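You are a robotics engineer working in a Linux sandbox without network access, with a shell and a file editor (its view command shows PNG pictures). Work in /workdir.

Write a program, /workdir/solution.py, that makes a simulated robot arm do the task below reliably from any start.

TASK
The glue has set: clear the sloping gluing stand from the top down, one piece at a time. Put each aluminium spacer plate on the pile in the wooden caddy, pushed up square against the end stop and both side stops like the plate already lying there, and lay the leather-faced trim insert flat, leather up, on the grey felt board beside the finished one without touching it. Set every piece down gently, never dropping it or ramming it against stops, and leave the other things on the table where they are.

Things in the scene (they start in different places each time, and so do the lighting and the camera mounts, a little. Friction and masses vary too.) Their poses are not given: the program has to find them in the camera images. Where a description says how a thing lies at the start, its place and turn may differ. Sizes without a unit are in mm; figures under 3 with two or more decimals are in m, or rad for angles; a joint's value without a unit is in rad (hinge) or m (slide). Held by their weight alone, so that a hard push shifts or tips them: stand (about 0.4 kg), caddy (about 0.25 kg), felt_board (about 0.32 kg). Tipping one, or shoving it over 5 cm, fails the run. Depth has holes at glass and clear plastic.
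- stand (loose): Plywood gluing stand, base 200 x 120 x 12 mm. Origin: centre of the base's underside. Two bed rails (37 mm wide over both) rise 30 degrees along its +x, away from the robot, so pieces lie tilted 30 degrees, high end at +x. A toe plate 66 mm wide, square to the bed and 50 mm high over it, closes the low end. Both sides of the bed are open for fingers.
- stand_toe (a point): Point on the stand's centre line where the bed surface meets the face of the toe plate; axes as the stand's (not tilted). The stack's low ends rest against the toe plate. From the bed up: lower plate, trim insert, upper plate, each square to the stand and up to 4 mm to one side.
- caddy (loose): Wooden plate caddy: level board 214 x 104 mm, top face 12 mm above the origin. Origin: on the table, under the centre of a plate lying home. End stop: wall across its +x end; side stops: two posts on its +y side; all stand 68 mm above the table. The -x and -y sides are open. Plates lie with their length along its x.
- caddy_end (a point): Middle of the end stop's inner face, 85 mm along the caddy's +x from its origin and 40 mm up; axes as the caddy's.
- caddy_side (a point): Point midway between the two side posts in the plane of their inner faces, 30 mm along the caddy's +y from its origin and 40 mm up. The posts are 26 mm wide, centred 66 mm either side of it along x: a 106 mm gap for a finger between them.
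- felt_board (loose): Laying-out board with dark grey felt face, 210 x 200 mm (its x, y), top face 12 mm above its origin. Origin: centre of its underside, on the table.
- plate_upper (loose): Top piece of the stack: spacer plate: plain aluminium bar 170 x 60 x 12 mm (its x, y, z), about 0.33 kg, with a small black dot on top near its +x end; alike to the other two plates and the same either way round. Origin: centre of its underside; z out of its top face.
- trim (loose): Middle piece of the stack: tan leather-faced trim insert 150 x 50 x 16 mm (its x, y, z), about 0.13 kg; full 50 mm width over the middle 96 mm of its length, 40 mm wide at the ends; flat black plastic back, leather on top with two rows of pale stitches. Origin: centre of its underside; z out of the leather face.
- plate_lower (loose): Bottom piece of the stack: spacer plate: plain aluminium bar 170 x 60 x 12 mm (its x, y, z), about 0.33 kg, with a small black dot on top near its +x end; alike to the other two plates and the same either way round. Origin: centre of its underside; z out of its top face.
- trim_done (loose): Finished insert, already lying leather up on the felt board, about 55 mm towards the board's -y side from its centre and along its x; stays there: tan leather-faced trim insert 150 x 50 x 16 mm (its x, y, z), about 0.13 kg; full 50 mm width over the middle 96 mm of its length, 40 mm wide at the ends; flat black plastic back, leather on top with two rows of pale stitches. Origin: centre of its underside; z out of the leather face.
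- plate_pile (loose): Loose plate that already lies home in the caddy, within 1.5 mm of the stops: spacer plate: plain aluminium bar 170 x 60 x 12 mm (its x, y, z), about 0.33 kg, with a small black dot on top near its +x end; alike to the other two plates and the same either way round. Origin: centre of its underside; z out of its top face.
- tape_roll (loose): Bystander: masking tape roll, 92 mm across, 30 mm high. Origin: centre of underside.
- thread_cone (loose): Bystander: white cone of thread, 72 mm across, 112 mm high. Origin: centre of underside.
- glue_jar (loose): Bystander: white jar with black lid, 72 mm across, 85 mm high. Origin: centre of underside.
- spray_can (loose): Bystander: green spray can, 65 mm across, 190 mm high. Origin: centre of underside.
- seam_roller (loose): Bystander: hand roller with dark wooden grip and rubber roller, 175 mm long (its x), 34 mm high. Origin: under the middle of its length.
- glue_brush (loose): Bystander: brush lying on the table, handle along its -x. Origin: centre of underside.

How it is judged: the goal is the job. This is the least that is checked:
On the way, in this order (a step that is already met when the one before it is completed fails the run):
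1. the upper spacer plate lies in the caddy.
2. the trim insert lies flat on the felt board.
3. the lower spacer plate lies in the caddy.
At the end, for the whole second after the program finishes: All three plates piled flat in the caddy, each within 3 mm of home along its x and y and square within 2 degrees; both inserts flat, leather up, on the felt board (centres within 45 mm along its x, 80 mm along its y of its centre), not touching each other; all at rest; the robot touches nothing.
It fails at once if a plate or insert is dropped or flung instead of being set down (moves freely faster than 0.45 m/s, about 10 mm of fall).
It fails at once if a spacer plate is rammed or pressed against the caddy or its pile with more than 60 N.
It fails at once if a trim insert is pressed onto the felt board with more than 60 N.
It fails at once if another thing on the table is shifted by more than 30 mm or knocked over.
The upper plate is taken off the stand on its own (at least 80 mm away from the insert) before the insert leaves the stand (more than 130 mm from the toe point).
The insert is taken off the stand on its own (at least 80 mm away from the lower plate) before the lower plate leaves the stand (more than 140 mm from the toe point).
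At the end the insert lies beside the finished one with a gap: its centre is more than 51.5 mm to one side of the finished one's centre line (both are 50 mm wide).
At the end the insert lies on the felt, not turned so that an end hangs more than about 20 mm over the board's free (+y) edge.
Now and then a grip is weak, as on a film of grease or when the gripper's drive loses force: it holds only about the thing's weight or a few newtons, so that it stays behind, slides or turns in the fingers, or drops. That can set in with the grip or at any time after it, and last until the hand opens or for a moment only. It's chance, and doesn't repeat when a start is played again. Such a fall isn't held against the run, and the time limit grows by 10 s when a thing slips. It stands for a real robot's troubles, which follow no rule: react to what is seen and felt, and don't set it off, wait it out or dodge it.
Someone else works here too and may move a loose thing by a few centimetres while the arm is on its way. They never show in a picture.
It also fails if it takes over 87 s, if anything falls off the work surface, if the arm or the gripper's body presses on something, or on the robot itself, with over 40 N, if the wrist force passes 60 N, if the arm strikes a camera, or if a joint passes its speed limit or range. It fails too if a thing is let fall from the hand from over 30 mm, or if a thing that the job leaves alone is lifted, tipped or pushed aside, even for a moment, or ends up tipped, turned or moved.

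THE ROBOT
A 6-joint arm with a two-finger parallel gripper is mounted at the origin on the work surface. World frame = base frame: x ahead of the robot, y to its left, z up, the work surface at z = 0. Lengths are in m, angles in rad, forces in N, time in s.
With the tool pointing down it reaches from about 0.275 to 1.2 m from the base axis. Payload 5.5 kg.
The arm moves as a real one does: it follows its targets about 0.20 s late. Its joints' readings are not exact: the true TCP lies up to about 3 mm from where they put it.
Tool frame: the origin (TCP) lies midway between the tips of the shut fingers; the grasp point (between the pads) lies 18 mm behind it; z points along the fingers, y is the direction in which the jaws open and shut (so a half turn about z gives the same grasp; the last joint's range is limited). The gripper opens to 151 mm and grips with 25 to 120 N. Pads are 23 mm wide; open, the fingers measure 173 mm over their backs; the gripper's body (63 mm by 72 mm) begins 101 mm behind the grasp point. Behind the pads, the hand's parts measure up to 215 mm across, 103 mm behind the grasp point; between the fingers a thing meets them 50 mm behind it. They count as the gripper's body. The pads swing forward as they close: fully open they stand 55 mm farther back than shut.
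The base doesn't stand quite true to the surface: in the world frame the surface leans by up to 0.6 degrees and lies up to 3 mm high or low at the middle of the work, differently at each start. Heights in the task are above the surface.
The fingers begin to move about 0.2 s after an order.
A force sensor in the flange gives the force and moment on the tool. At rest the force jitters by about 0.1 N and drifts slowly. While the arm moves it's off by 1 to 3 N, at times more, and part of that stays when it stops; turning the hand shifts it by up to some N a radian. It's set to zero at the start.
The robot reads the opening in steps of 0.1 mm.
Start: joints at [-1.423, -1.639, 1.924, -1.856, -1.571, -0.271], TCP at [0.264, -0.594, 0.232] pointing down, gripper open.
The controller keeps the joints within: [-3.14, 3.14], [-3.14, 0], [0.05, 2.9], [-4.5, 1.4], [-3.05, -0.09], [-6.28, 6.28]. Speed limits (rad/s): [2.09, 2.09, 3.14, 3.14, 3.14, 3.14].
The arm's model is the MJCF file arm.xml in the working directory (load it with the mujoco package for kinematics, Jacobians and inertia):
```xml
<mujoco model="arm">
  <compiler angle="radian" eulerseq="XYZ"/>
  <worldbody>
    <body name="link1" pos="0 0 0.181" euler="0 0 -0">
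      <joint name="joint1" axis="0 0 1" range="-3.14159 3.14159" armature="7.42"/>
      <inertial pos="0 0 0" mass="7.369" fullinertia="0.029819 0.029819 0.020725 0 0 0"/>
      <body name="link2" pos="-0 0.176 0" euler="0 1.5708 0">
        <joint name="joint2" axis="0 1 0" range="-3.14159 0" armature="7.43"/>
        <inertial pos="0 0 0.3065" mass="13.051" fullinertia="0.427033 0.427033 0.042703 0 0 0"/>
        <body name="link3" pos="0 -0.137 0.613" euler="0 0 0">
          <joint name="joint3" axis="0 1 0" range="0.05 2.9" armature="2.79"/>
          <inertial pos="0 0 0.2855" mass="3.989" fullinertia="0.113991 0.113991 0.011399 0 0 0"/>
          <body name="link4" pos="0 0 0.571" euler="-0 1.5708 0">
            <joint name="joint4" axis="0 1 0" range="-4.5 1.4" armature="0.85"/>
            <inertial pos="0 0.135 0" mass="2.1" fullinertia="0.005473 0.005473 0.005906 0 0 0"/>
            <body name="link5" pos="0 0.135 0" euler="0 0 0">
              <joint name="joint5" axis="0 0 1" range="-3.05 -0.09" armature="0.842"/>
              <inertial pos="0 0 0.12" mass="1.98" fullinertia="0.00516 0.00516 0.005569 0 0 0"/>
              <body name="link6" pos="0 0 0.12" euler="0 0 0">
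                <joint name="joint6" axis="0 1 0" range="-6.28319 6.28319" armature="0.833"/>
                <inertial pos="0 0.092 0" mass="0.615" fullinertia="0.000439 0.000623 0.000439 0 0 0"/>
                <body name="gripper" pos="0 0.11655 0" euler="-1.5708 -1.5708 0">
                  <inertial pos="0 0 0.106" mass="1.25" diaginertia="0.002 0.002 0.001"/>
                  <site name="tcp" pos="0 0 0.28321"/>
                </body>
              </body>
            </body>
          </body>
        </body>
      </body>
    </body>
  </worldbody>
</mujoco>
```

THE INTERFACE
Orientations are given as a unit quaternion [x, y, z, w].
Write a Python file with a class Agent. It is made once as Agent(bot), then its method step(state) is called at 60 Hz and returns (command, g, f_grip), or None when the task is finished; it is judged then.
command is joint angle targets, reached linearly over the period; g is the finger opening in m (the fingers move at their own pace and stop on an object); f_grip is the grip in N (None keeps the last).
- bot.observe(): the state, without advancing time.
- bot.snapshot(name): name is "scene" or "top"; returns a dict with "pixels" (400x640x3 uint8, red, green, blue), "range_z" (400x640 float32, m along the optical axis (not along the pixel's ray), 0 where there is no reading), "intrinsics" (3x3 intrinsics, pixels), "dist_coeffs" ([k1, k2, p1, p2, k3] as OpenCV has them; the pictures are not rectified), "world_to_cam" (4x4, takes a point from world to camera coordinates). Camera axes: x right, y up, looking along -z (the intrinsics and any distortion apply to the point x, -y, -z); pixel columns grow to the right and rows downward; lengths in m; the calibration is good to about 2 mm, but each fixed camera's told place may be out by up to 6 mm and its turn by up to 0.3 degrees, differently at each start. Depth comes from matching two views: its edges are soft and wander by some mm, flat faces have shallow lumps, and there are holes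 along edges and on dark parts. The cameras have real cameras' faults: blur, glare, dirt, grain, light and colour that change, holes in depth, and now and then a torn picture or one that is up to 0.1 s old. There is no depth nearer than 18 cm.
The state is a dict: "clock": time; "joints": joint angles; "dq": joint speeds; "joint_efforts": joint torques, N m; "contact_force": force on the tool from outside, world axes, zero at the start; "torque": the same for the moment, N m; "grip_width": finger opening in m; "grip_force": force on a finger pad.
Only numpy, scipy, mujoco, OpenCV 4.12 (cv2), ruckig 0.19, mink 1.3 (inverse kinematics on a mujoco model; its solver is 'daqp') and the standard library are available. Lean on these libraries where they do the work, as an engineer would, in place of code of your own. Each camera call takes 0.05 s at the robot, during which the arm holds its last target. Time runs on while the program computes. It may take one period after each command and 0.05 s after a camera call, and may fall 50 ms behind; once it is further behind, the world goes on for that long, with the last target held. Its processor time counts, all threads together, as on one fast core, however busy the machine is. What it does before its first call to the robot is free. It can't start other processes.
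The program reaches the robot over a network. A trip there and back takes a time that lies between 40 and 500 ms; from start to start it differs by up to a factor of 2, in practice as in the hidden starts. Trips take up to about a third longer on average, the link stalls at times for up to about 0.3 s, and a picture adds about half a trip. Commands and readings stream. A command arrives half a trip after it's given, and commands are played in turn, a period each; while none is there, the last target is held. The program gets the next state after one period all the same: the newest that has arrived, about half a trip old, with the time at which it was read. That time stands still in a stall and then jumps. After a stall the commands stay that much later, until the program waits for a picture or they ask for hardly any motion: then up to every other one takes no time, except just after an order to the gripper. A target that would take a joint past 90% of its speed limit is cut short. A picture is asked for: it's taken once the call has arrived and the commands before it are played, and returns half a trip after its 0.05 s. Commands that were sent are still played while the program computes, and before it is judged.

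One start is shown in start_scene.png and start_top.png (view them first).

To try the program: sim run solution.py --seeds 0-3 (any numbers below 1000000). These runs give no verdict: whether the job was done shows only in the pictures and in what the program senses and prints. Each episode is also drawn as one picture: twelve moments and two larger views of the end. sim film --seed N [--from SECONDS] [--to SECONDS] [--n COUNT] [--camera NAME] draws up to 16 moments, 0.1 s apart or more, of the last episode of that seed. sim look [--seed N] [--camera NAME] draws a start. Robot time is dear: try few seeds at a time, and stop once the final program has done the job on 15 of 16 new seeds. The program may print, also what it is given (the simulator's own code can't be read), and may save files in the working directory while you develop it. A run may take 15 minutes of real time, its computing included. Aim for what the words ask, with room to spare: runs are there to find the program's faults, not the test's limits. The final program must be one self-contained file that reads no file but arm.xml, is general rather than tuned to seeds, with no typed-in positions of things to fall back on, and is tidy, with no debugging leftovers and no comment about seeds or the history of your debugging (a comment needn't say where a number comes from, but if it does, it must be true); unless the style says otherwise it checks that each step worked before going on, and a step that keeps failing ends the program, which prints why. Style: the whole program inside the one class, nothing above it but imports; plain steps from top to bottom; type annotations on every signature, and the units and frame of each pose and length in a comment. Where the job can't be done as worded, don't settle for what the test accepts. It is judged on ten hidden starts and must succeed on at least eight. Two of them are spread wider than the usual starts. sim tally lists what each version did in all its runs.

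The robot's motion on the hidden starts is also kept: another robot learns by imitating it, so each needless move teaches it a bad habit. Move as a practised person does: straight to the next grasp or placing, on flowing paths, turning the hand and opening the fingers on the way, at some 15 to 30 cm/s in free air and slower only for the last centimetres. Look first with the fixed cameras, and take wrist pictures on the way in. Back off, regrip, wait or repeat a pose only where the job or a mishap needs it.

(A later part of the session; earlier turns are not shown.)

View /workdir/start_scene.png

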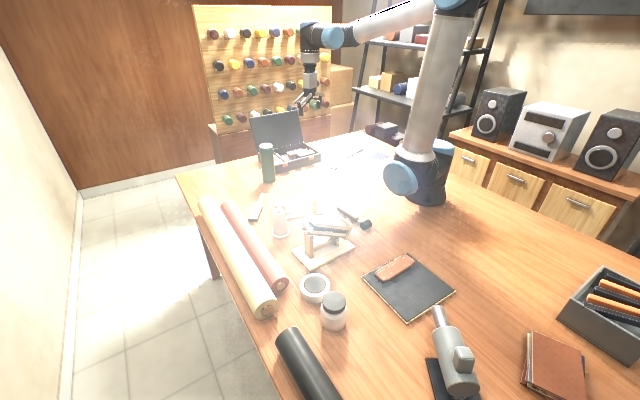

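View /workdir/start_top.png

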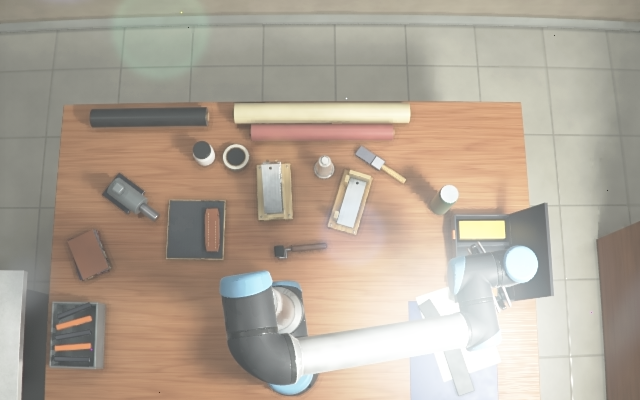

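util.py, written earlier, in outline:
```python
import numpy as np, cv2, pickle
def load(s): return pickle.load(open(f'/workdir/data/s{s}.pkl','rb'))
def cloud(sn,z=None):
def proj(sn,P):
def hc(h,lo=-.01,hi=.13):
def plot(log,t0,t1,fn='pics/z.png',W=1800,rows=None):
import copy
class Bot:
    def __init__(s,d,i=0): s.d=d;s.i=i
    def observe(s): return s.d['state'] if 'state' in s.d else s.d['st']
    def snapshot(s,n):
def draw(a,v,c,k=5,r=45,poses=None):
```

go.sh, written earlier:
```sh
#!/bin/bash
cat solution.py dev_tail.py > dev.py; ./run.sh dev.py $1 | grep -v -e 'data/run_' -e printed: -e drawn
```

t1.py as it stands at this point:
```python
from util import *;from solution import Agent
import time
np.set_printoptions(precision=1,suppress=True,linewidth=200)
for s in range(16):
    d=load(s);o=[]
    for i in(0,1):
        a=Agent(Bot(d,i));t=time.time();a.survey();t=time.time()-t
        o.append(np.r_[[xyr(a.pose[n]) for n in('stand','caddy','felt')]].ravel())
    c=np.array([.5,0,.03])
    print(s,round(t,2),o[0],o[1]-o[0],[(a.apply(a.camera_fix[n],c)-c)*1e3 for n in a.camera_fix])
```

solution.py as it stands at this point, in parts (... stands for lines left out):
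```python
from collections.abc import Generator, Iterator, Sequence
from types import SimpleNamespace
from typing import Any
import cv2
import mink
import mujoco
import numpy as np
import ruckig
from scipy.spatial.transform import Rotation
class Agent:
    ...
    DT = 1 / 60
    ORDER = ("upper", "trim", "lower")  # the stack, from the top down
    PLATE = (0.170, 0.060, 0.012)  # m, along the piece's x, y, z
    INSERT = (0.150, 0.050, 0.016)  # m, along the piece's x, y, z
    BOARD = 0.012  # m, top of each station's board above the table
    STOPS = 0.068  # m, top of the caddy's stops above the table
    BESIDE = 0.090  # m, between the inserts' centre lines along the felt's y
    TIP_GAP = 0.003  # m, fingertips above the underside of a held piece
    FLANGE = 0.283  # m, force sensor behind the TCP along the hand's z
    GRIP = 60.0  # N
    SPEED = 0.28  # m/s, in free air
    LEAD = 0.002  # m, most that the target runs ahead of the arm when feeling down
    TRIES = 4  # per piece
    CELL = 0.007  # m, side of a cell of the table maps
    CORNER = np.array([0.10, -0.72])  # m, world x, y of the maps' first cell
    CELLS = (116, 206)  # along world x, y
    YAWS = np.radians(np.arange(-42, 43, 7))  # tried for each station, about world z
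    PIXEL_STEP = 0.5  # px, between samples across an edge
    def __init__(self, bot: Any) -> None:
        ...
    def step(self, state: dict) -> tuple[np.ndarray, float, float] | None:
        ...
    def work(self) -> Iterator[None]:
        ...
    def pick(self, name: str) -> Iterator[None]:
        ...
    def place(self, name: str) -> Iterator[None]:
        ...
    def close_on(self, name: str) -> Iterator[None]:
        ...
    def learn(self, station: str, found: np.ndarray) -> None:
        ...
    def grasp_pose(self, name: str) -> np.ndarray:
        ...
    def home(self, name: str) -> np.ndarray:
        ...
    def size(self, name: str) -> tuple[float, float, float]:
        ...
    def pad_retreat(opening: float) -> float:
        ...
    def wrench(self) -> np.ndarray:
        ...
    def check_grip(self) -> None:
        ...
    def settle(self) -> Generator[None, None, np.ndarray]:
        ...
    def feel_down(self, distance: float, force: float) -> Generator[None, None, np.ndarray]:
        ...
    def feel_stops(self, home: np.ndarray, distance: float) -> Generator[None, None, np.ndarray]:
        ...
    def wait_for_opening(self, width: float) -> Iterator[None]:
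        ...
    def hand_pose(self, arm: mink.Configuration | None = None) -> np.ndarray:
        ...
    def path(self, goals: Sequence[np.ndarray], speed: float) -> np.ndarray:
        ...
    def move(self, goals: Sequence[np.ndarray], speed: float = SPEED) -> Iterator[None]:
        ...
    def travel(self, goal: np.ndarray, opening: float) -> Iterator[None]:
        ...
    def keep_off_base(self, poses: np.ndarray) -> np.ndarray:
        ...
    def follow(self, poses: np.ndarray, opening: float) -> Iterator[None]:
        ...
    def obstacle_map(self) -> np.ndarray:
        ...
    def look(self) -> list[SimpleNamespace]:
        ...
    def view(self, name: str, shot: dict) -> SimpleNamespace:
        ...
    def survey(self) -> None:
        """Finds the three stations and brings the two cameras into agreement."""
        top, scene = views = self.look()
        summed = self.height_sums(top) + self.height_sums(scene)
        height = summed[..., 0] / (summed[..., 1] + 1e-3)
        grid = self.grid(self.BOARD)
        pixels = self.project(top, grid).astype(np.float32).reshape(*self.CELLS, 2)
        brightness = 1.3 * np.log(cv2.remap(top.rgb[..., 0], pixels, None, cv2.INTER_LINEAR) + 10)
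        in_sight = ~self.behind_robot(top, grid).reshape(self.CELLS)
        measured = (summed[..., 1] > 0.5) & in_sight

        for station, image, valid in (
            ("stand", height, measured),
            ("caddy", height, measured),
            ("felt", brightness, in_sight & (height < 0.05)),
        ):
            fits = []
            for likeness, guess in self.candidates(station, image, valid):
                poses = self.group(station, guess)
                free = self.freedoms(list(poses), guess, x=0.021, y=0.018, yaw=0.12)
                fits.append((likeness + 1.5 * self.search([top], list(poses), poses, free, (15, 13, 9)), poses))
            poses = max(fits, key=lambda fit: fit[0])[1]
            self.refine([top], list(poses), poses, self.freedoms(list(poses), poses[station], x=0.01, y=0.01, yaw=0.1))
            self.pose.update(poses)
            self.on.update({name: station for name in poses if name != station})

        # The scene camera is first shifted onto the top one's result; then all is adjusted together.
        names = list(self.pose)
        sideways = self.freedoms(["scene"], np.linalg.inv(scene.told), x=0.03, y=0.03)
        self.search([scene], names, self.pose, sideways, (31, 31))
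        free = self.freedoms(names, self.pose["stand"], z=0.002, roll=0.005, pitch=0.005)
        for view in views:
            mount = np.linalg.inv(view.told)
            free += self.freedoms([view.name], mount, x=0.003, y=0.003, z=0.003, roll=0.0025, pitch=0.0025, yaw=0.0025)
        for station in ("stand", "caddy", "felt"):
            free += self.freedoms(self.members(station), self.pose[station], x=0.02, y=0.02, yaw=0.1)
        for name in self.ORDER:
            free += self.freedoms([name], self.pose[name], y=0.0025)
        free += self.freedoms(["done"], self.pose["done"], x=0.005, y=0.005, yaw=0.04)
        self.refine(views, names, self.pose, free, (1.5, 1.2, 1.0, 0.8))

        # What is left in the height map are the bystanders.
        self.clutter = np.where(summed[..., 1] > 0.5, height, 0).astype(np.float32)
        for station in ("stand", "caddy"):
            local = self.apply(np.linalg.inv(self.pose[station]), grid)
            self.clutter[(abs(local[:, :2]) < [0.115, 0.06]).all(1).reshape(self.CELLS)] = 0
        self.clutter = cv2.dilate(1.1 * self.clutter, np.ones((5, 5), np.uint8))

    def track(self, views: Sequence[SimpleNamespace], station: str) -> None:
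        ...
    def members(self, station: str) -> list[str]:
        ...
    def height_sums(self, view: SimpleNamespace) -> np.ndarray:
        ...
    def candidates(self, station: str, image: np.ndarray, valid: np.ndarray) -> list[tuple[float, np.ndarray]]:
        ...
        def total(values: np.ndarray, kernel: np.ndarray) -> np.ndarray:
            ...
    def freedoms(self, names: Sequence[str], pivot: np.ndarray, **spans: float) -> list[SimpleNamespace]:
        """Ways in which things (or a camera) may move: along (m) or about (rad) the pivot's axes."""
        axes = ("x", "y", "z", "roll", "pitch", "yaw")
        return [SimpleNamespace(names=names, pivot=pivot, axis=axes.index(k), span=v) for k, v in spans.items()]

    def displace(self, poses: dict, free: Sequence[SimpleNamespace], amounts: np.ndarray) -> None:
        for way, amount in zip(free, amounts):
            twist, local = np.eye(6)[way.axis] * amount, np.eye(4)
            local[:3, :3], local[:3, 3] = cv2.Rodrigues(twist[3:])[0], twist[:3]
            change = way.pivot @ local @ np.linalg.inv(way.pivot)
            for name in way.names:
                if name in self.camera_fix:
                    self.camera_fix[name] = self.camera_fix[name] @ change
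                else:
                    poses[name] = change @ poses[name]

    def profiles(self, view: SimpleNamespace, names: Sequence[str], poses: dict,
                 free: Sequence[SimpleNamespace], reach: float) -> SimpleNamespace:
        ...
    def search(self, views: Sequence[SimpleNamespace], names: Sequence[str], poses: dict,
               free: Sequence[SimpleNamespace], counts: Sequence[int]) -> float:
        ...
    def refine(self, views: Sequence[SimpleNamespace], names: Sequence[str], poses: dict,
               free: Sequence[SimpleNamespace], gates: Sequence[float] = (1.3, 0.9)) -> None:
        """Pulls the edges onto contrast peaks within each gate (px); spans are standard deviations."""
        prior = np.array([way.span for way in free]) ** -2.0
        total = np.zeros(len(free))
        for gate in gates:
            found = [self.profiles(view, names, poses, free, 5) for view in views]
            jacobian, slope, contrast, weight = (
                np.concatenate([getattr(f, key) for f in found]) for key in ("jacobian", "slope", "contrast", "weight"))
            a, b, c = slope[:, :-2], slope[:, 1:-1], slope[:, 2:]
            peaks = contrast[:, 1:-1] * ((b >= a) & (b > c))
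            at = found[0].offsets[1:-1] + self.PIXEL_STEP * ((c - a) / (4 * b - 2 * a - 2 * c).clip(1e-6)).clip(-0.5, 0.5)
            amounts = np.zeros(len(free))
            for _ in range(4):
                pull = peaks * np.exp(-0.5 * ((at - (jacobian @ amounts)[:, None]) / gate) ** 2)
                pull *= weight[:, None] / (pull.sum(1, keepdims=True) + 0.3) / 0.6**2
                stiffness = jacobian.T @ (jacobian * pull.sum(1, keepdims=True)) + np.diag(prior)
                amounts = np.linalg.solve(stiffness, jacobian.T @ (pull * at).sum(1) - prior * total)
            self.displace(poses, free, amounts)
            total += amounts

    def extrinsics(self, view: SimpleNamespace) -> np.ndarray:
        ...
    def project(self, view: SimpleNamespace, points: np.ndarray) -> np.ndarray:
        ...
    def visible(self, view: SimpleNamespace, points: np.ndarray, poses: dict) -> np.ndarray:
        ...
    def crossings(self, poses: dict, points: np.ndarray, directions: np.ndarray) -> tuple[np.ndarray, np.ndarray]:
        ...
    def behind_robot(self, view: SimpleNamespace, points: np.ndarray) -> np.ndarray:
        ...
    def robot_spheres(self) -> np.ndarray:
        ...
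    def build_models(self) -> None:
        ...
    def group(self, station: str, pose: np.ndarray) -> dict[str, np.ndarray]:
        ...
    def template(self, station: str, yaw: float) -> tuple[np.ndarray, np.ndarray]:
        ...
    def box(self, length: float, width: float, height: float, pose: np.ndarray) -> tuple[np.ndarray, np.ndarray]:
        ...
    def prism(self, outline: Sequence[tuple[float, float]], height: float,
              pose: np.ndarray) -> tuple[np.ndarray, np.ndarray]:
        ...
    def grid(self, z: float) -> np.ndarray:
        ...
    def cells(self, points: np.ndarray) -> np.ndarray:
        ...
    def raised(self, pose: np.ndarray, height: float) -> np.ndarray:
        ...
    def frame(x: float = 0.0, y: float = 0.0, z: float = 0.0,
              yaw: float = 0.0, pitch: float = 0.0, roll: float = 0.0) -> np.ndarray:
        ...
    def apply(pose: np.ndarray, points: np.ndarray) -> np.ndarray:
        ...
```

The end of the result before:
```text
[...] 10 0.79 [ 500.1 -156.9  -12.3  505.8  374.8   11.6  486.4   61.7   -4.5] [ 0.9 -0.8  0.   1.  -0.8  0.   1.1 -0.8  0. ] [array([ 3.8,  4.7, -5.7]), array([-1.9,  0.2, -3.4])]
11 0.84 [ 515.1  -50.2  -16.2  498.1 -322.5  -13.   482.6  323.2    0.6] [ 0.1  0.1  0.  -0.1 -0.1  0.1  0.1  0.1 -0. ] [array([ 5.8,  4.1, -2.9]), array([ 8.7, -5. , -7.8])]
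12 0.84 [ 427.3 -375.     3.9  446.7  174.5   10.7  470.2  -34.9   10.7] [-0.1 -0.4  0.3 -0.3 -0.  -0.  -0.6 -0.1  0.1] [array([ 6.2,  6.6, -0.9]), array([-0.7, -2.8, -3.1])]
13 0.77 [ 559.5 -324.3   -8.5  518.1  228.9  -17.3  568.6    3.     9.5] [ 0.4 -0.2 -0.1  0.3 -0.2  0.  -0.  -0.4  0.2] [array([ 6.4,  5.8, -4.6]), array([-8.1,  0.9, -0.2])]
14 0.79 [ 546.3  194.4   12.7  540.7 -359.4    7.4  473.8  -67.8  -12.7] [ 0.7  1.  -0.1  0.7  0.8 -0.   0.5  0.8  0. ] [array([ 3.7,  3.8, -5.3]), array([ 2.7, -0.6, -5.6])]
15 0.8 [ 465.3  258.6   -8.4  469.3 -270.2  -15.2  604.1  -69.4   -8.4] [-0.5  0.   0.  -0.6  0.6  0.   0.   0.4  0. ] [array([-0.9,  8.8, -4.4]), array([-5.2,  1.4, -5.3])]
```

```bash
cd /workdir; python - <<'E'
s=open('solution.py').read()
s=s.replace("""        sideways = self.freedoms(["scene"], np.linalg.inv(scene.told), x=0.03, y=0.03)
        self.search([scene], names, self.pose, sideways, (31, 31))
        free = self.freedoms(names, self.pose["stand"], z=0.002, roll=0.005, pitch=0.005)
        for view in views:
            mount = np.linalg.inv(view.told)
            free += self.freedoms([view.name], mount, x=0.003, y=0.003, z=0.003, roll=0.0025, pitch=0.0025, yaw=0.0025)
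""","""        free = self.freedoms(names, self.frame(*np.mean([self.pose[name][:3, 3] for name in names], axis=0)),
                             z=0.002, roll=0.005, pitch=0.005)
        for view in views:
            mount = np.linalg.inv(view.told)
            aim = self.freedoms([view.name], mount, roll=0.025, pitch=0.025)
            if view is scene:
                self.search([scene], names, self.pose, aim, (31, 31))
            for way in aim:
                way.span = 0.002
            free += aim + self.freedoms([view.name], mount, x=0.0025, y=0.0025, z=0.0025, yaw=0.002)
""")
s=s.replace("return [SimpleNamespace(names=names, pivot=pivot, axis=axes.index(k), span=v) for k, v in spans.items()]","return [SimpleNamespace(names=names, pivot=pivot, axis=axes.index(axis), span=span, amount=0.0)\n                for axis, span in spans.items()]")
s=s.replace("            twist, local = np.eye(6)","            way.amount += amount\n            twist, local = np.eye(6)")
s=s.replace("        total = np.zeros(len(free))\n        for gate in gates:\n","        for gate in gates:\n            total = np.array([way.amount for way in free])\n").replace("            total += amounts\n","")
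open('solution.py','w').write(s)
E
sed -i 's/for n in a.camera_fix\])/for n in a.camera_fix],np.array([a.pose[n][2,3]*1e3 for n in("stand","caddy","felt")]))/; s/o\[0\],o\[1\]-o\[0\]/abs(o[1]-o[0]).max().round(1)/' t1.py
export OPENBLAS_NUM_THREADS=1; python t1.py; ./go.sh 1-4
```

```text
0 0.85 0.2 [array([11.3,  6.2, -0.7]), array([-4.6, -1.5, -0.3])] [-3.3  0.5 -1.7]
1 0.82 0.1 [array([-1.5, 14.2, -3.9]), array([ 1.1, -4.5, -6.3])] [-6.3 -5.7 -6. ]
2 0.74 0.2 [array([10.9,  1.2, -0.5]), array([-4.3,  3.2, -6.5])] [-4.1 -1.1 -6.9]
3 0.76 0.3 [array([ 3.3, -3.1, -4. ]), array([-0.5,  1.2, -3.3])] [-4.7 -3.9 -3.6]
4 0.79 0.1 [array([ 0.5, -0.6, -4.8]), array([-0.6, -1.6,  2.5])] [-2.8 -2.4 -2.3]
5 0.82 0.7 [array([ 1.8,  3.5, -4.1]), array([ 1.1, -2.9, -1.2])] [-4.4 -2.9 -0.9]
6 0.83 0.4 [array([ 1.4,  0.8, -3.2]), array([ 0.7, -1. , -2.5])] [-2.5 -3.5 -5.2]
7 0.84 0.1 [array([ 8.7,  2.3, -1.4]), array([-4.2,  1.1, -1.8])] [-3.6 -1.3 -1.9]
8 0.78 0.1 [array([ 3.6,  3.4, -3.7]), array([-0.7, -1.4, -3.1])] [-2.6 -4.4 -7.5]
9 0.79 0.5 [array([ 8.6, -0.4, -1.8]), array([-3.1,  0.7, -3. ])] [-3.4 -2.8 -3.1]
10 0.7 0.1 [array([ 3.7,  2.5, -4. ]), array([-1. , -1. , -1.8])] [-4.4 -2.9 -3.8]
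11 0.84 0.1 [array([-0.5,  5.7, -2.5]), array([ 2.9, -2.7, -5.7])] [-4.2 -2.3 -6.9]
12 0.72 0.5 [array([ 4.4,  5.5, -0.6]), array([-0.5, -2.1, -2.4])] [-1.2 -3.2 -2.3]
13 0.75 0.4 [array([ 8.7,  3.9, -2.8]), array([-4.7, -0.1, -0.1])] [-3.4 -1.8 -2.4]
14 0.82 1.0 [array([ 0.1,  3.4, -3.9]), array([-0.2, -0.3, -3.6])] [-4.6 -3.4 -4.3]
15 0.85 0.4 [array([ 2.4,  6.5, -2.2]), array([-0.7, -0.2, -6. ])] [-3.  -6.4 -4.8]
seed 1: ran (11.53 s, 0.53 s of it while the program computed)
  peaks (forces smoothed over 0.04 s; joint_speed as a share of its limit): {'wrist_N': 11.61, 'joint_speed': 0.39}
    5.2 track stand [-0. -0.] -0.0 None
    Stopped: the upper piece slipped out of the fingers
seed 2: ran (35.53 s, 0.5 s of it while the program computed)
  peaks (forces smoothed over 0.04 s; joint_speed as a share of its limit): {'wrist_N': 15.61, 'joint_speed': 0.29}
    3.8 track stand [-0.1 -0.2] -0.0 None
    10.5 track caddy [-0.2 -0.5] -0.1 None
    14.5 found caddy [0.6 1.9 2.5] stand [0.  0.  1.3]
    17.1 track stand [ 0.8 -0.2] 0.1 None
    21.1 track felt [-2.   0.7] -0.1 None
    22.7 found felt [0.  0.  6.4] stand [0.  1.9 1.3]
    25.5 track stand [ 0.8 -0.2] -0.0 None
    29.9 track caddy [3.2 2.9] 0.1 None
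    32.7 found caddy [ 0.6 -0.7 -0. ] stand [0.  1.9 1.3]
    Done: both plates are home and the insert lies on the felt.
seed 3: ran (41.26 s, 0.63 s of it while the program computed)
  peaks (forces smoothed over 0.04 s; joint_speed as a share of its limit): {'wrist_N': 19.09, 'joint_speed': 0.4}
    4.9 track stand [0.1 0.1] 0.2 None
    12.9 track caddy [ 0.7 -0.7] -0.1 None
    17.9 found caddy [-2.8  4.8  1.5] stand [ 0.   0.  -0.5]
    21.5 track stand [ 1.3 -0.1] 0.0 None
    25.4 track felt [-1.  -1.4] 0.1 None
    27.8 found felt [0.  0.  0.9] stand [ 0.   4.8 -0.5]
    30.4 track stand [ 0.5 -0.1] -0.0 None
    35.3 track caddy [2.  0.1] -0.4 None
    38.4 found caddy [-0.1  1.6 -0.2] stand [ 0.   4.8 -0.5]
    Done: both plates are home and the insert lies on the felt.
seed 4: ran (36.02 s, 0.57 s of it while the program computed)
  peaks (forces smoothed over 0.04 s; joint_speed as a share of its limit): {'wrist_N': 18.57, 'joint_speed': 0.38}
    4.4 track stand [0.  0.2] 0.1 None
    10.8 track caddy [-0.6 -0. ] -0.1 None
    14.7 found caddy [0.1 3.6 5. ] stand [0.  0.  0.5]
    17.2 track stand [ 1.  -0.3] 0.1 None
    21.2 track felt [-0.5  0.9] -0.2 None
    23.4 found felt [0.  0.  0.9] stand [0.  3.6 0.5]
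    26.3 track stand [0.8 0.1] -0.1 None
    30.4 track caddy [2.7 2.5] -0.2 None
    33.1 found caddy [ 0.8 -0.2 -0.3] stand [0.  3.6 0.5]
    Done: both plates are home and the insert lies on the felt.
4 run
```

```bash
cd /workdir; cat >> util.py <<'E'
def run(s): return pickle.load(open(f'/workdir/data/r{s}.pkl','rb'))
def restore(A,sn):
    a=A(Bot(sn));a.pose=dict(sn['pose']);a.camera_fix=dict(sn['fix']);a.on=dict(sn['on']);a.target=sn['T'];a.held=sn['held'];a.hold=sn['hold'];a.felt_offset=dict(sn['off']);return a,a.look()
E
python - <<'E'
from util import *;from solution import Agent
np.set_printoptions(precision=1,suppress=True,linewidth=200)
plot(run(1)['log'],5,12,'pics/z2.png')
ims=[]
for s in (2,3,4):
    d=run(s);row=[]
    for sn in d['snaps']:
        if sn['held']:
            a,vs=restore(Agent,sn);row.append(draw(a,vs[1],sn['T'][:3,3]-[0,0,.03],7,42))
            fr=a.freedoms([a.held],a.pose[a.held],x=.015,y=.015,z=.015)
            P=dict(a.pose);f2=a.freedoms([a.held],np.linalg.inv(vs[1].told),x=.015,y=.015)
            sc=a.search(vs[1:],[a.held],P,f2,(21,21));a.refine(vs[1:],[a.held],P,f2);print(s,a.held,round(sc,2),np.array([w.amount*1e3 for w in f2]),(a.hand_pose()-a.target)[:3,3]*1e3)
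    ims.append(np.hstack(row))
cv2.imwrite('pics/z.png',np.vstack(ims))
E
```

View /workdir/pics/z.png

View /workdir/pics/z2.png

```bash
cd /workdir; sim film --seed 1 --from 9 --to 11.5 --n 12
```

```text
2 upper 0.41 [-1.4 -2.2] [-0.1 -1.4  0.8]
2 trim 0.3 [-12.2  -7.4] [0.7 0.8 1.2]
2 lower 0.51 [ 1.2 -2.4] [-0.4 -0.1  1.3]
3 upper 0.3 [-3.9 -1.4] [-0.3  1.2  0.6]
3 trim 0.37 [-3.2 -2.5] [-0.2  0.1  0.8]
3 lower 0.29 [-4.1 -1.3] [-0.3  1.4  0.7]
4 upper 0.39 [ 9.6 -8.5] [ 0.1 -1.3  0.8]
4 trim 0.26 [-0.7  3. ] [0.2 1.6 1.2]
4 lower 0.44 [-1.7 -2.7] [-0.5 -0.3  1.7]
```

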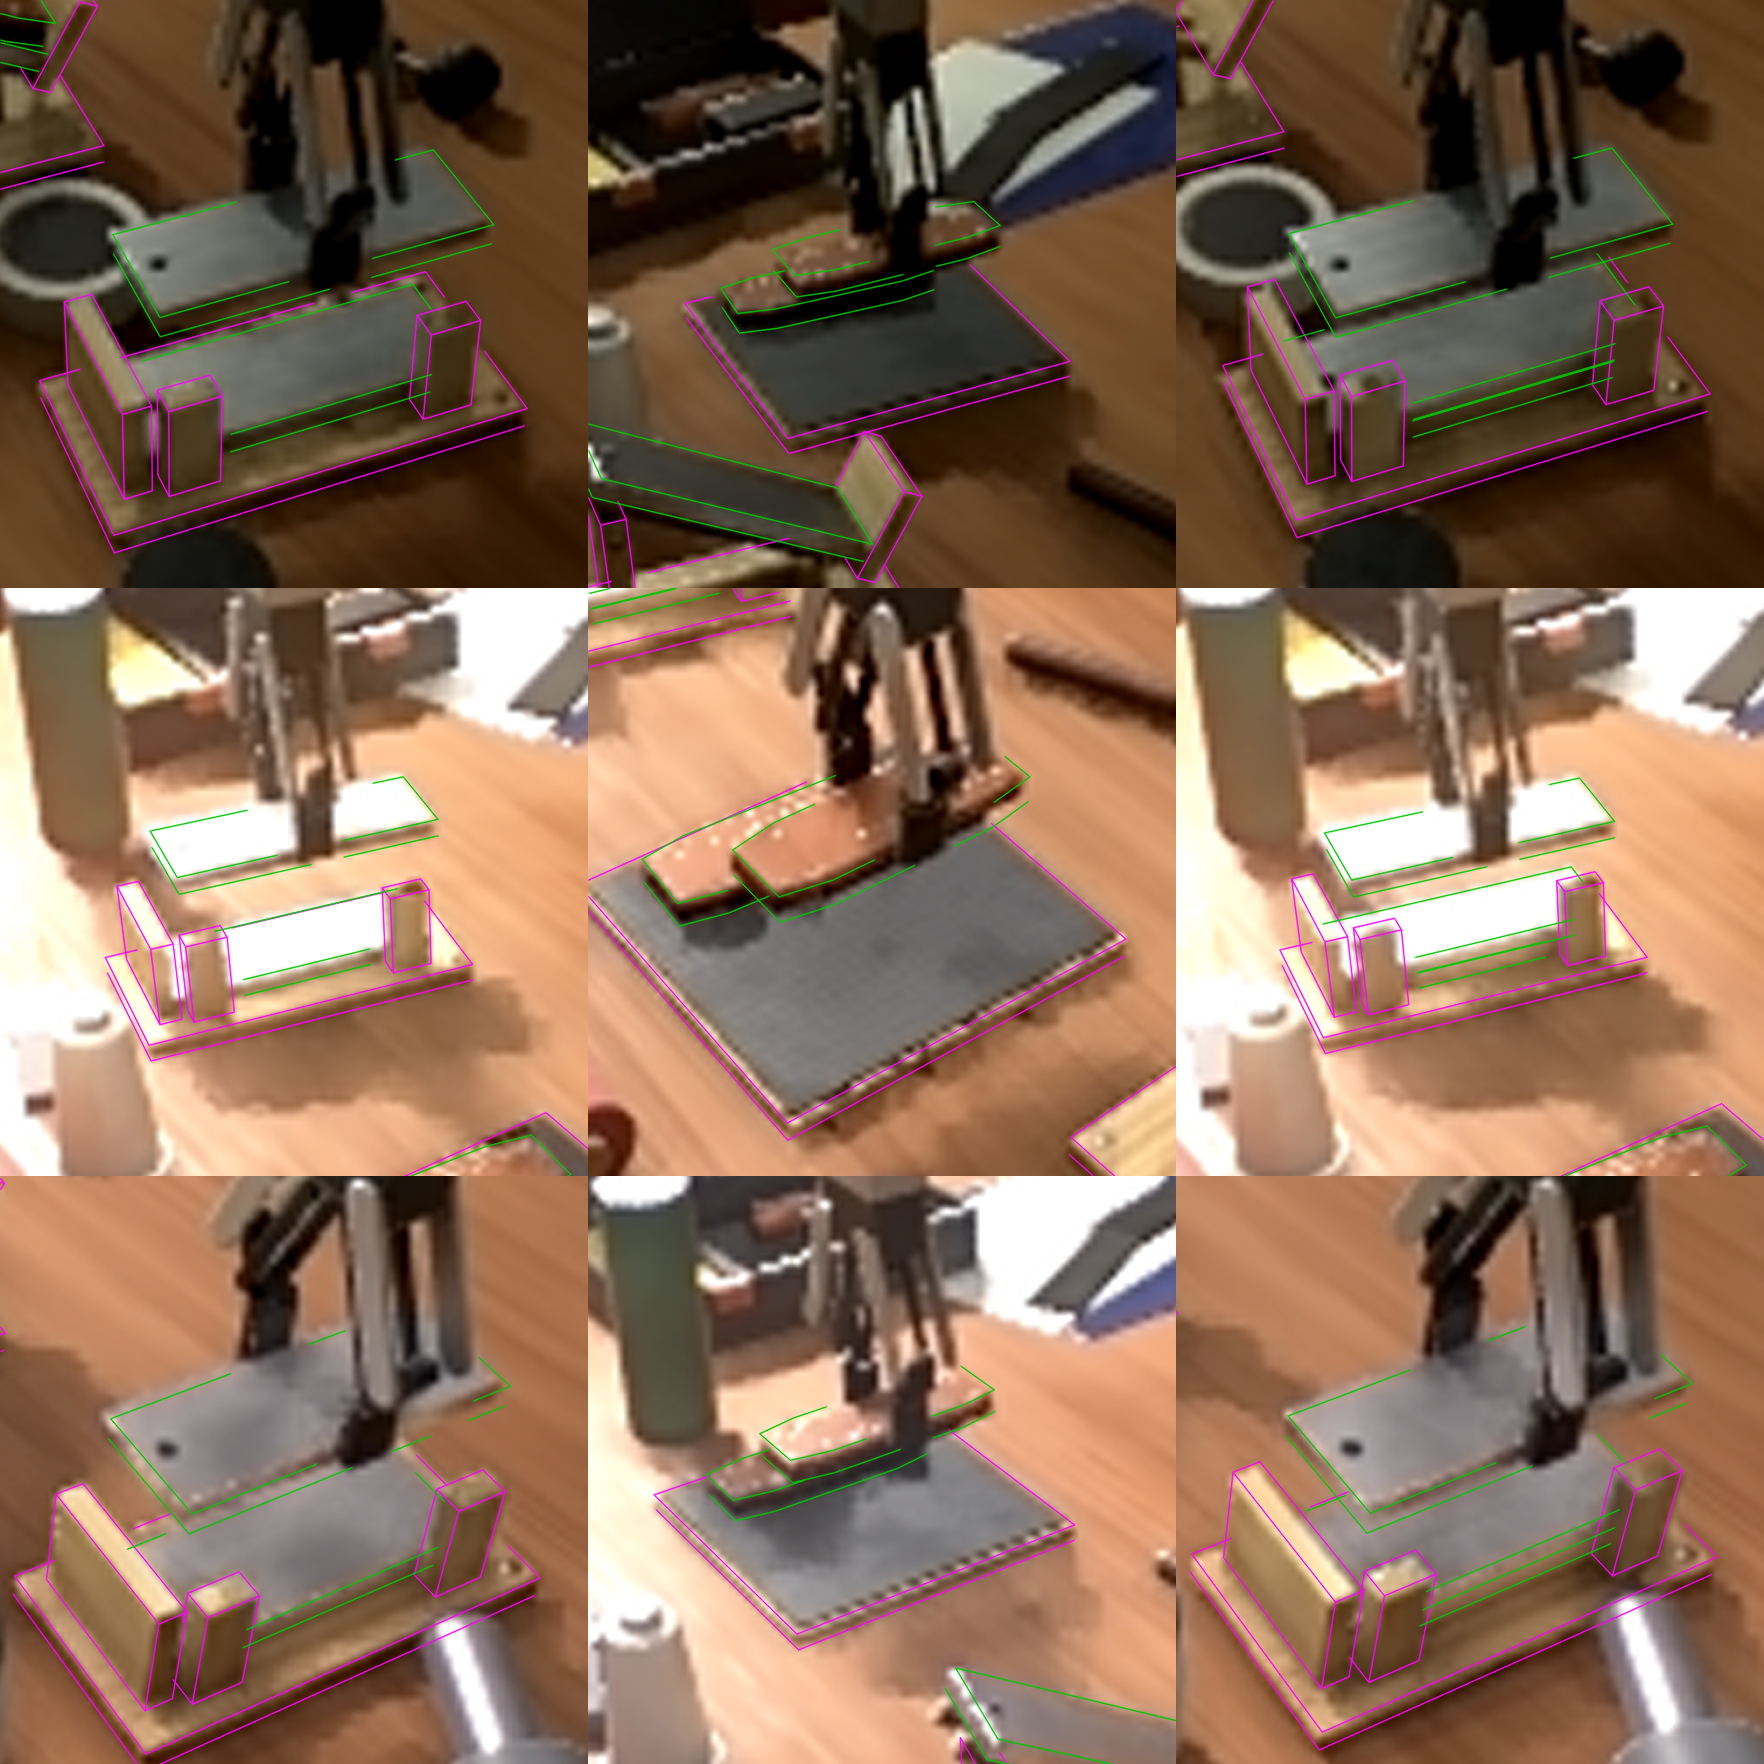

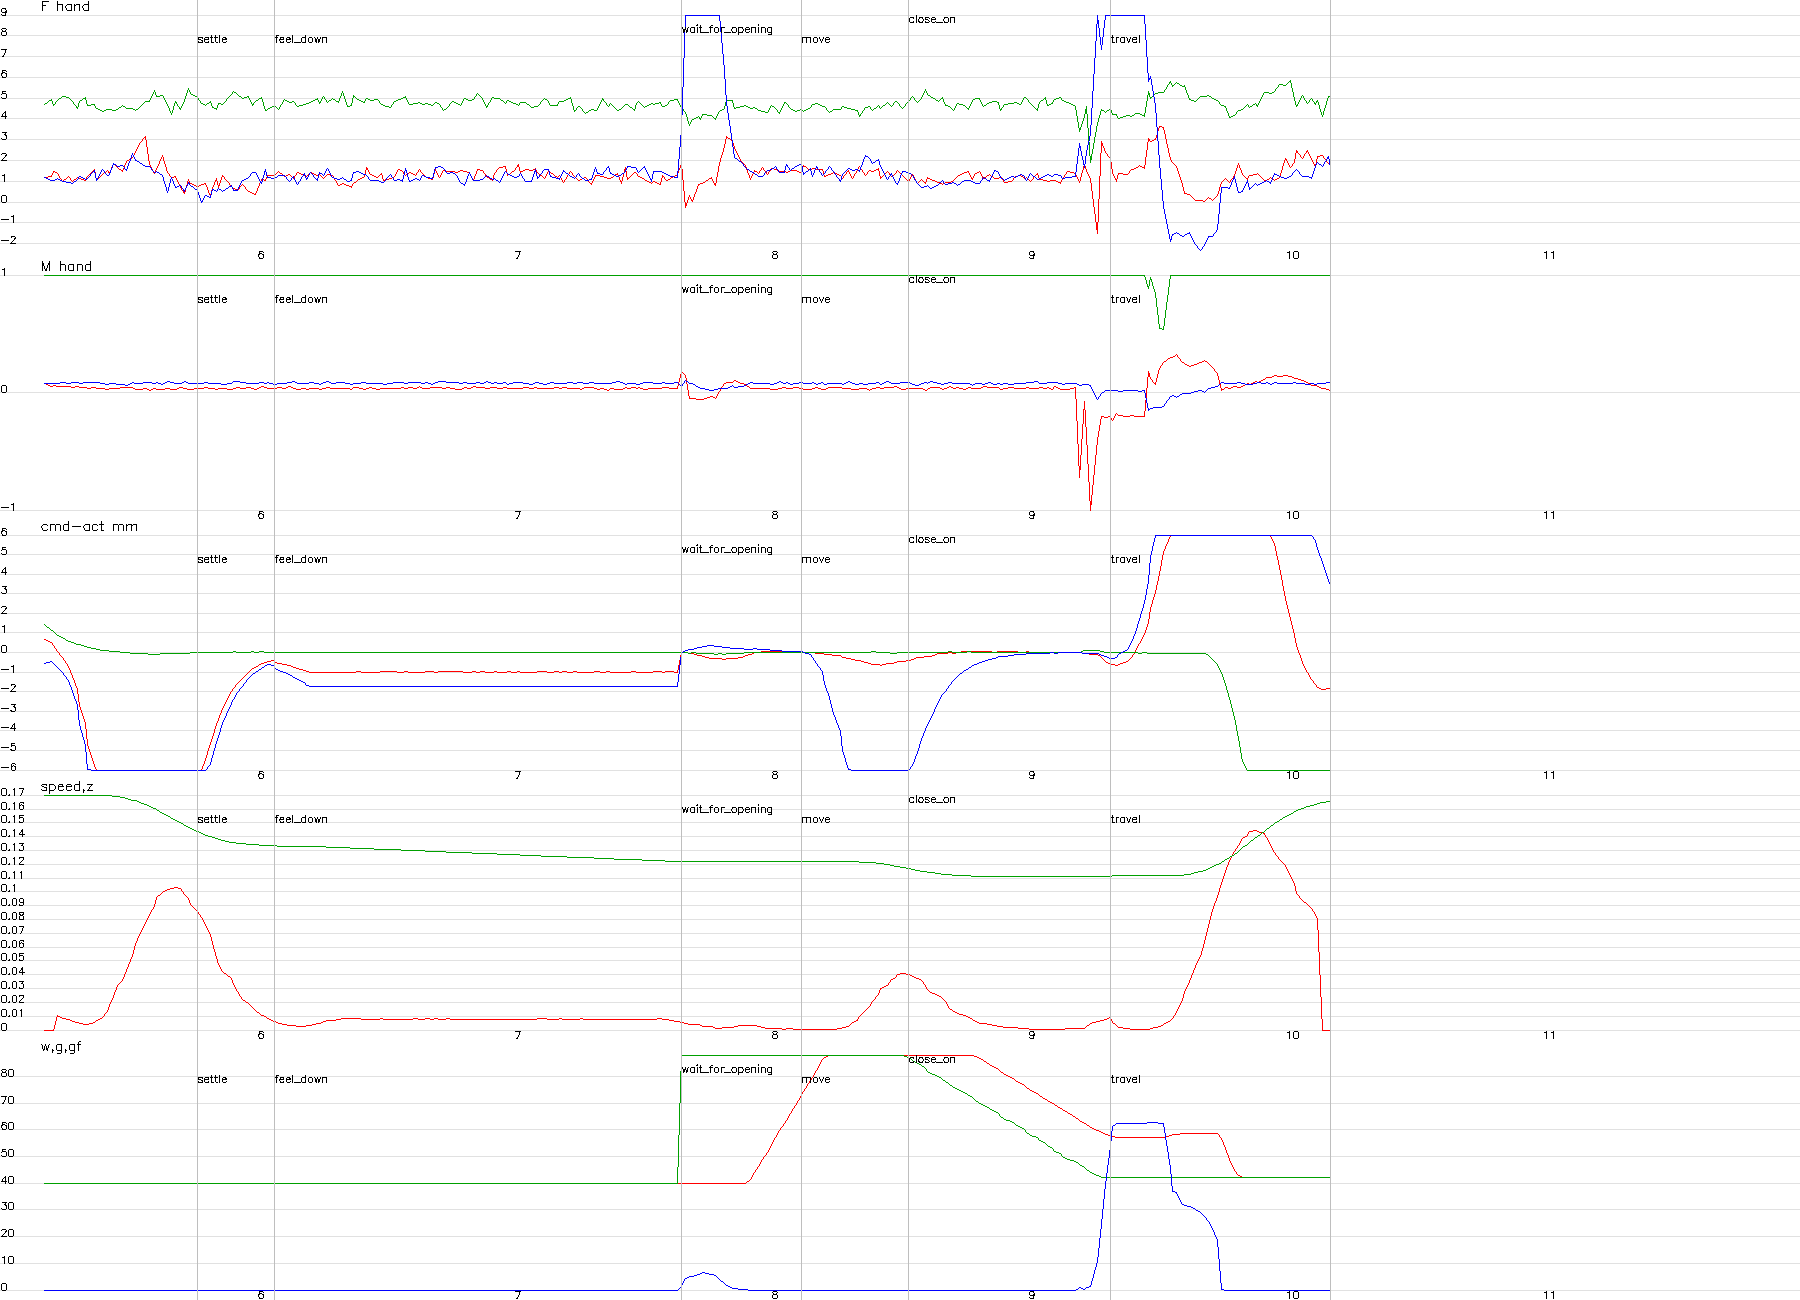

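```text
picture: /workdir/pics/part_0_1.png
```

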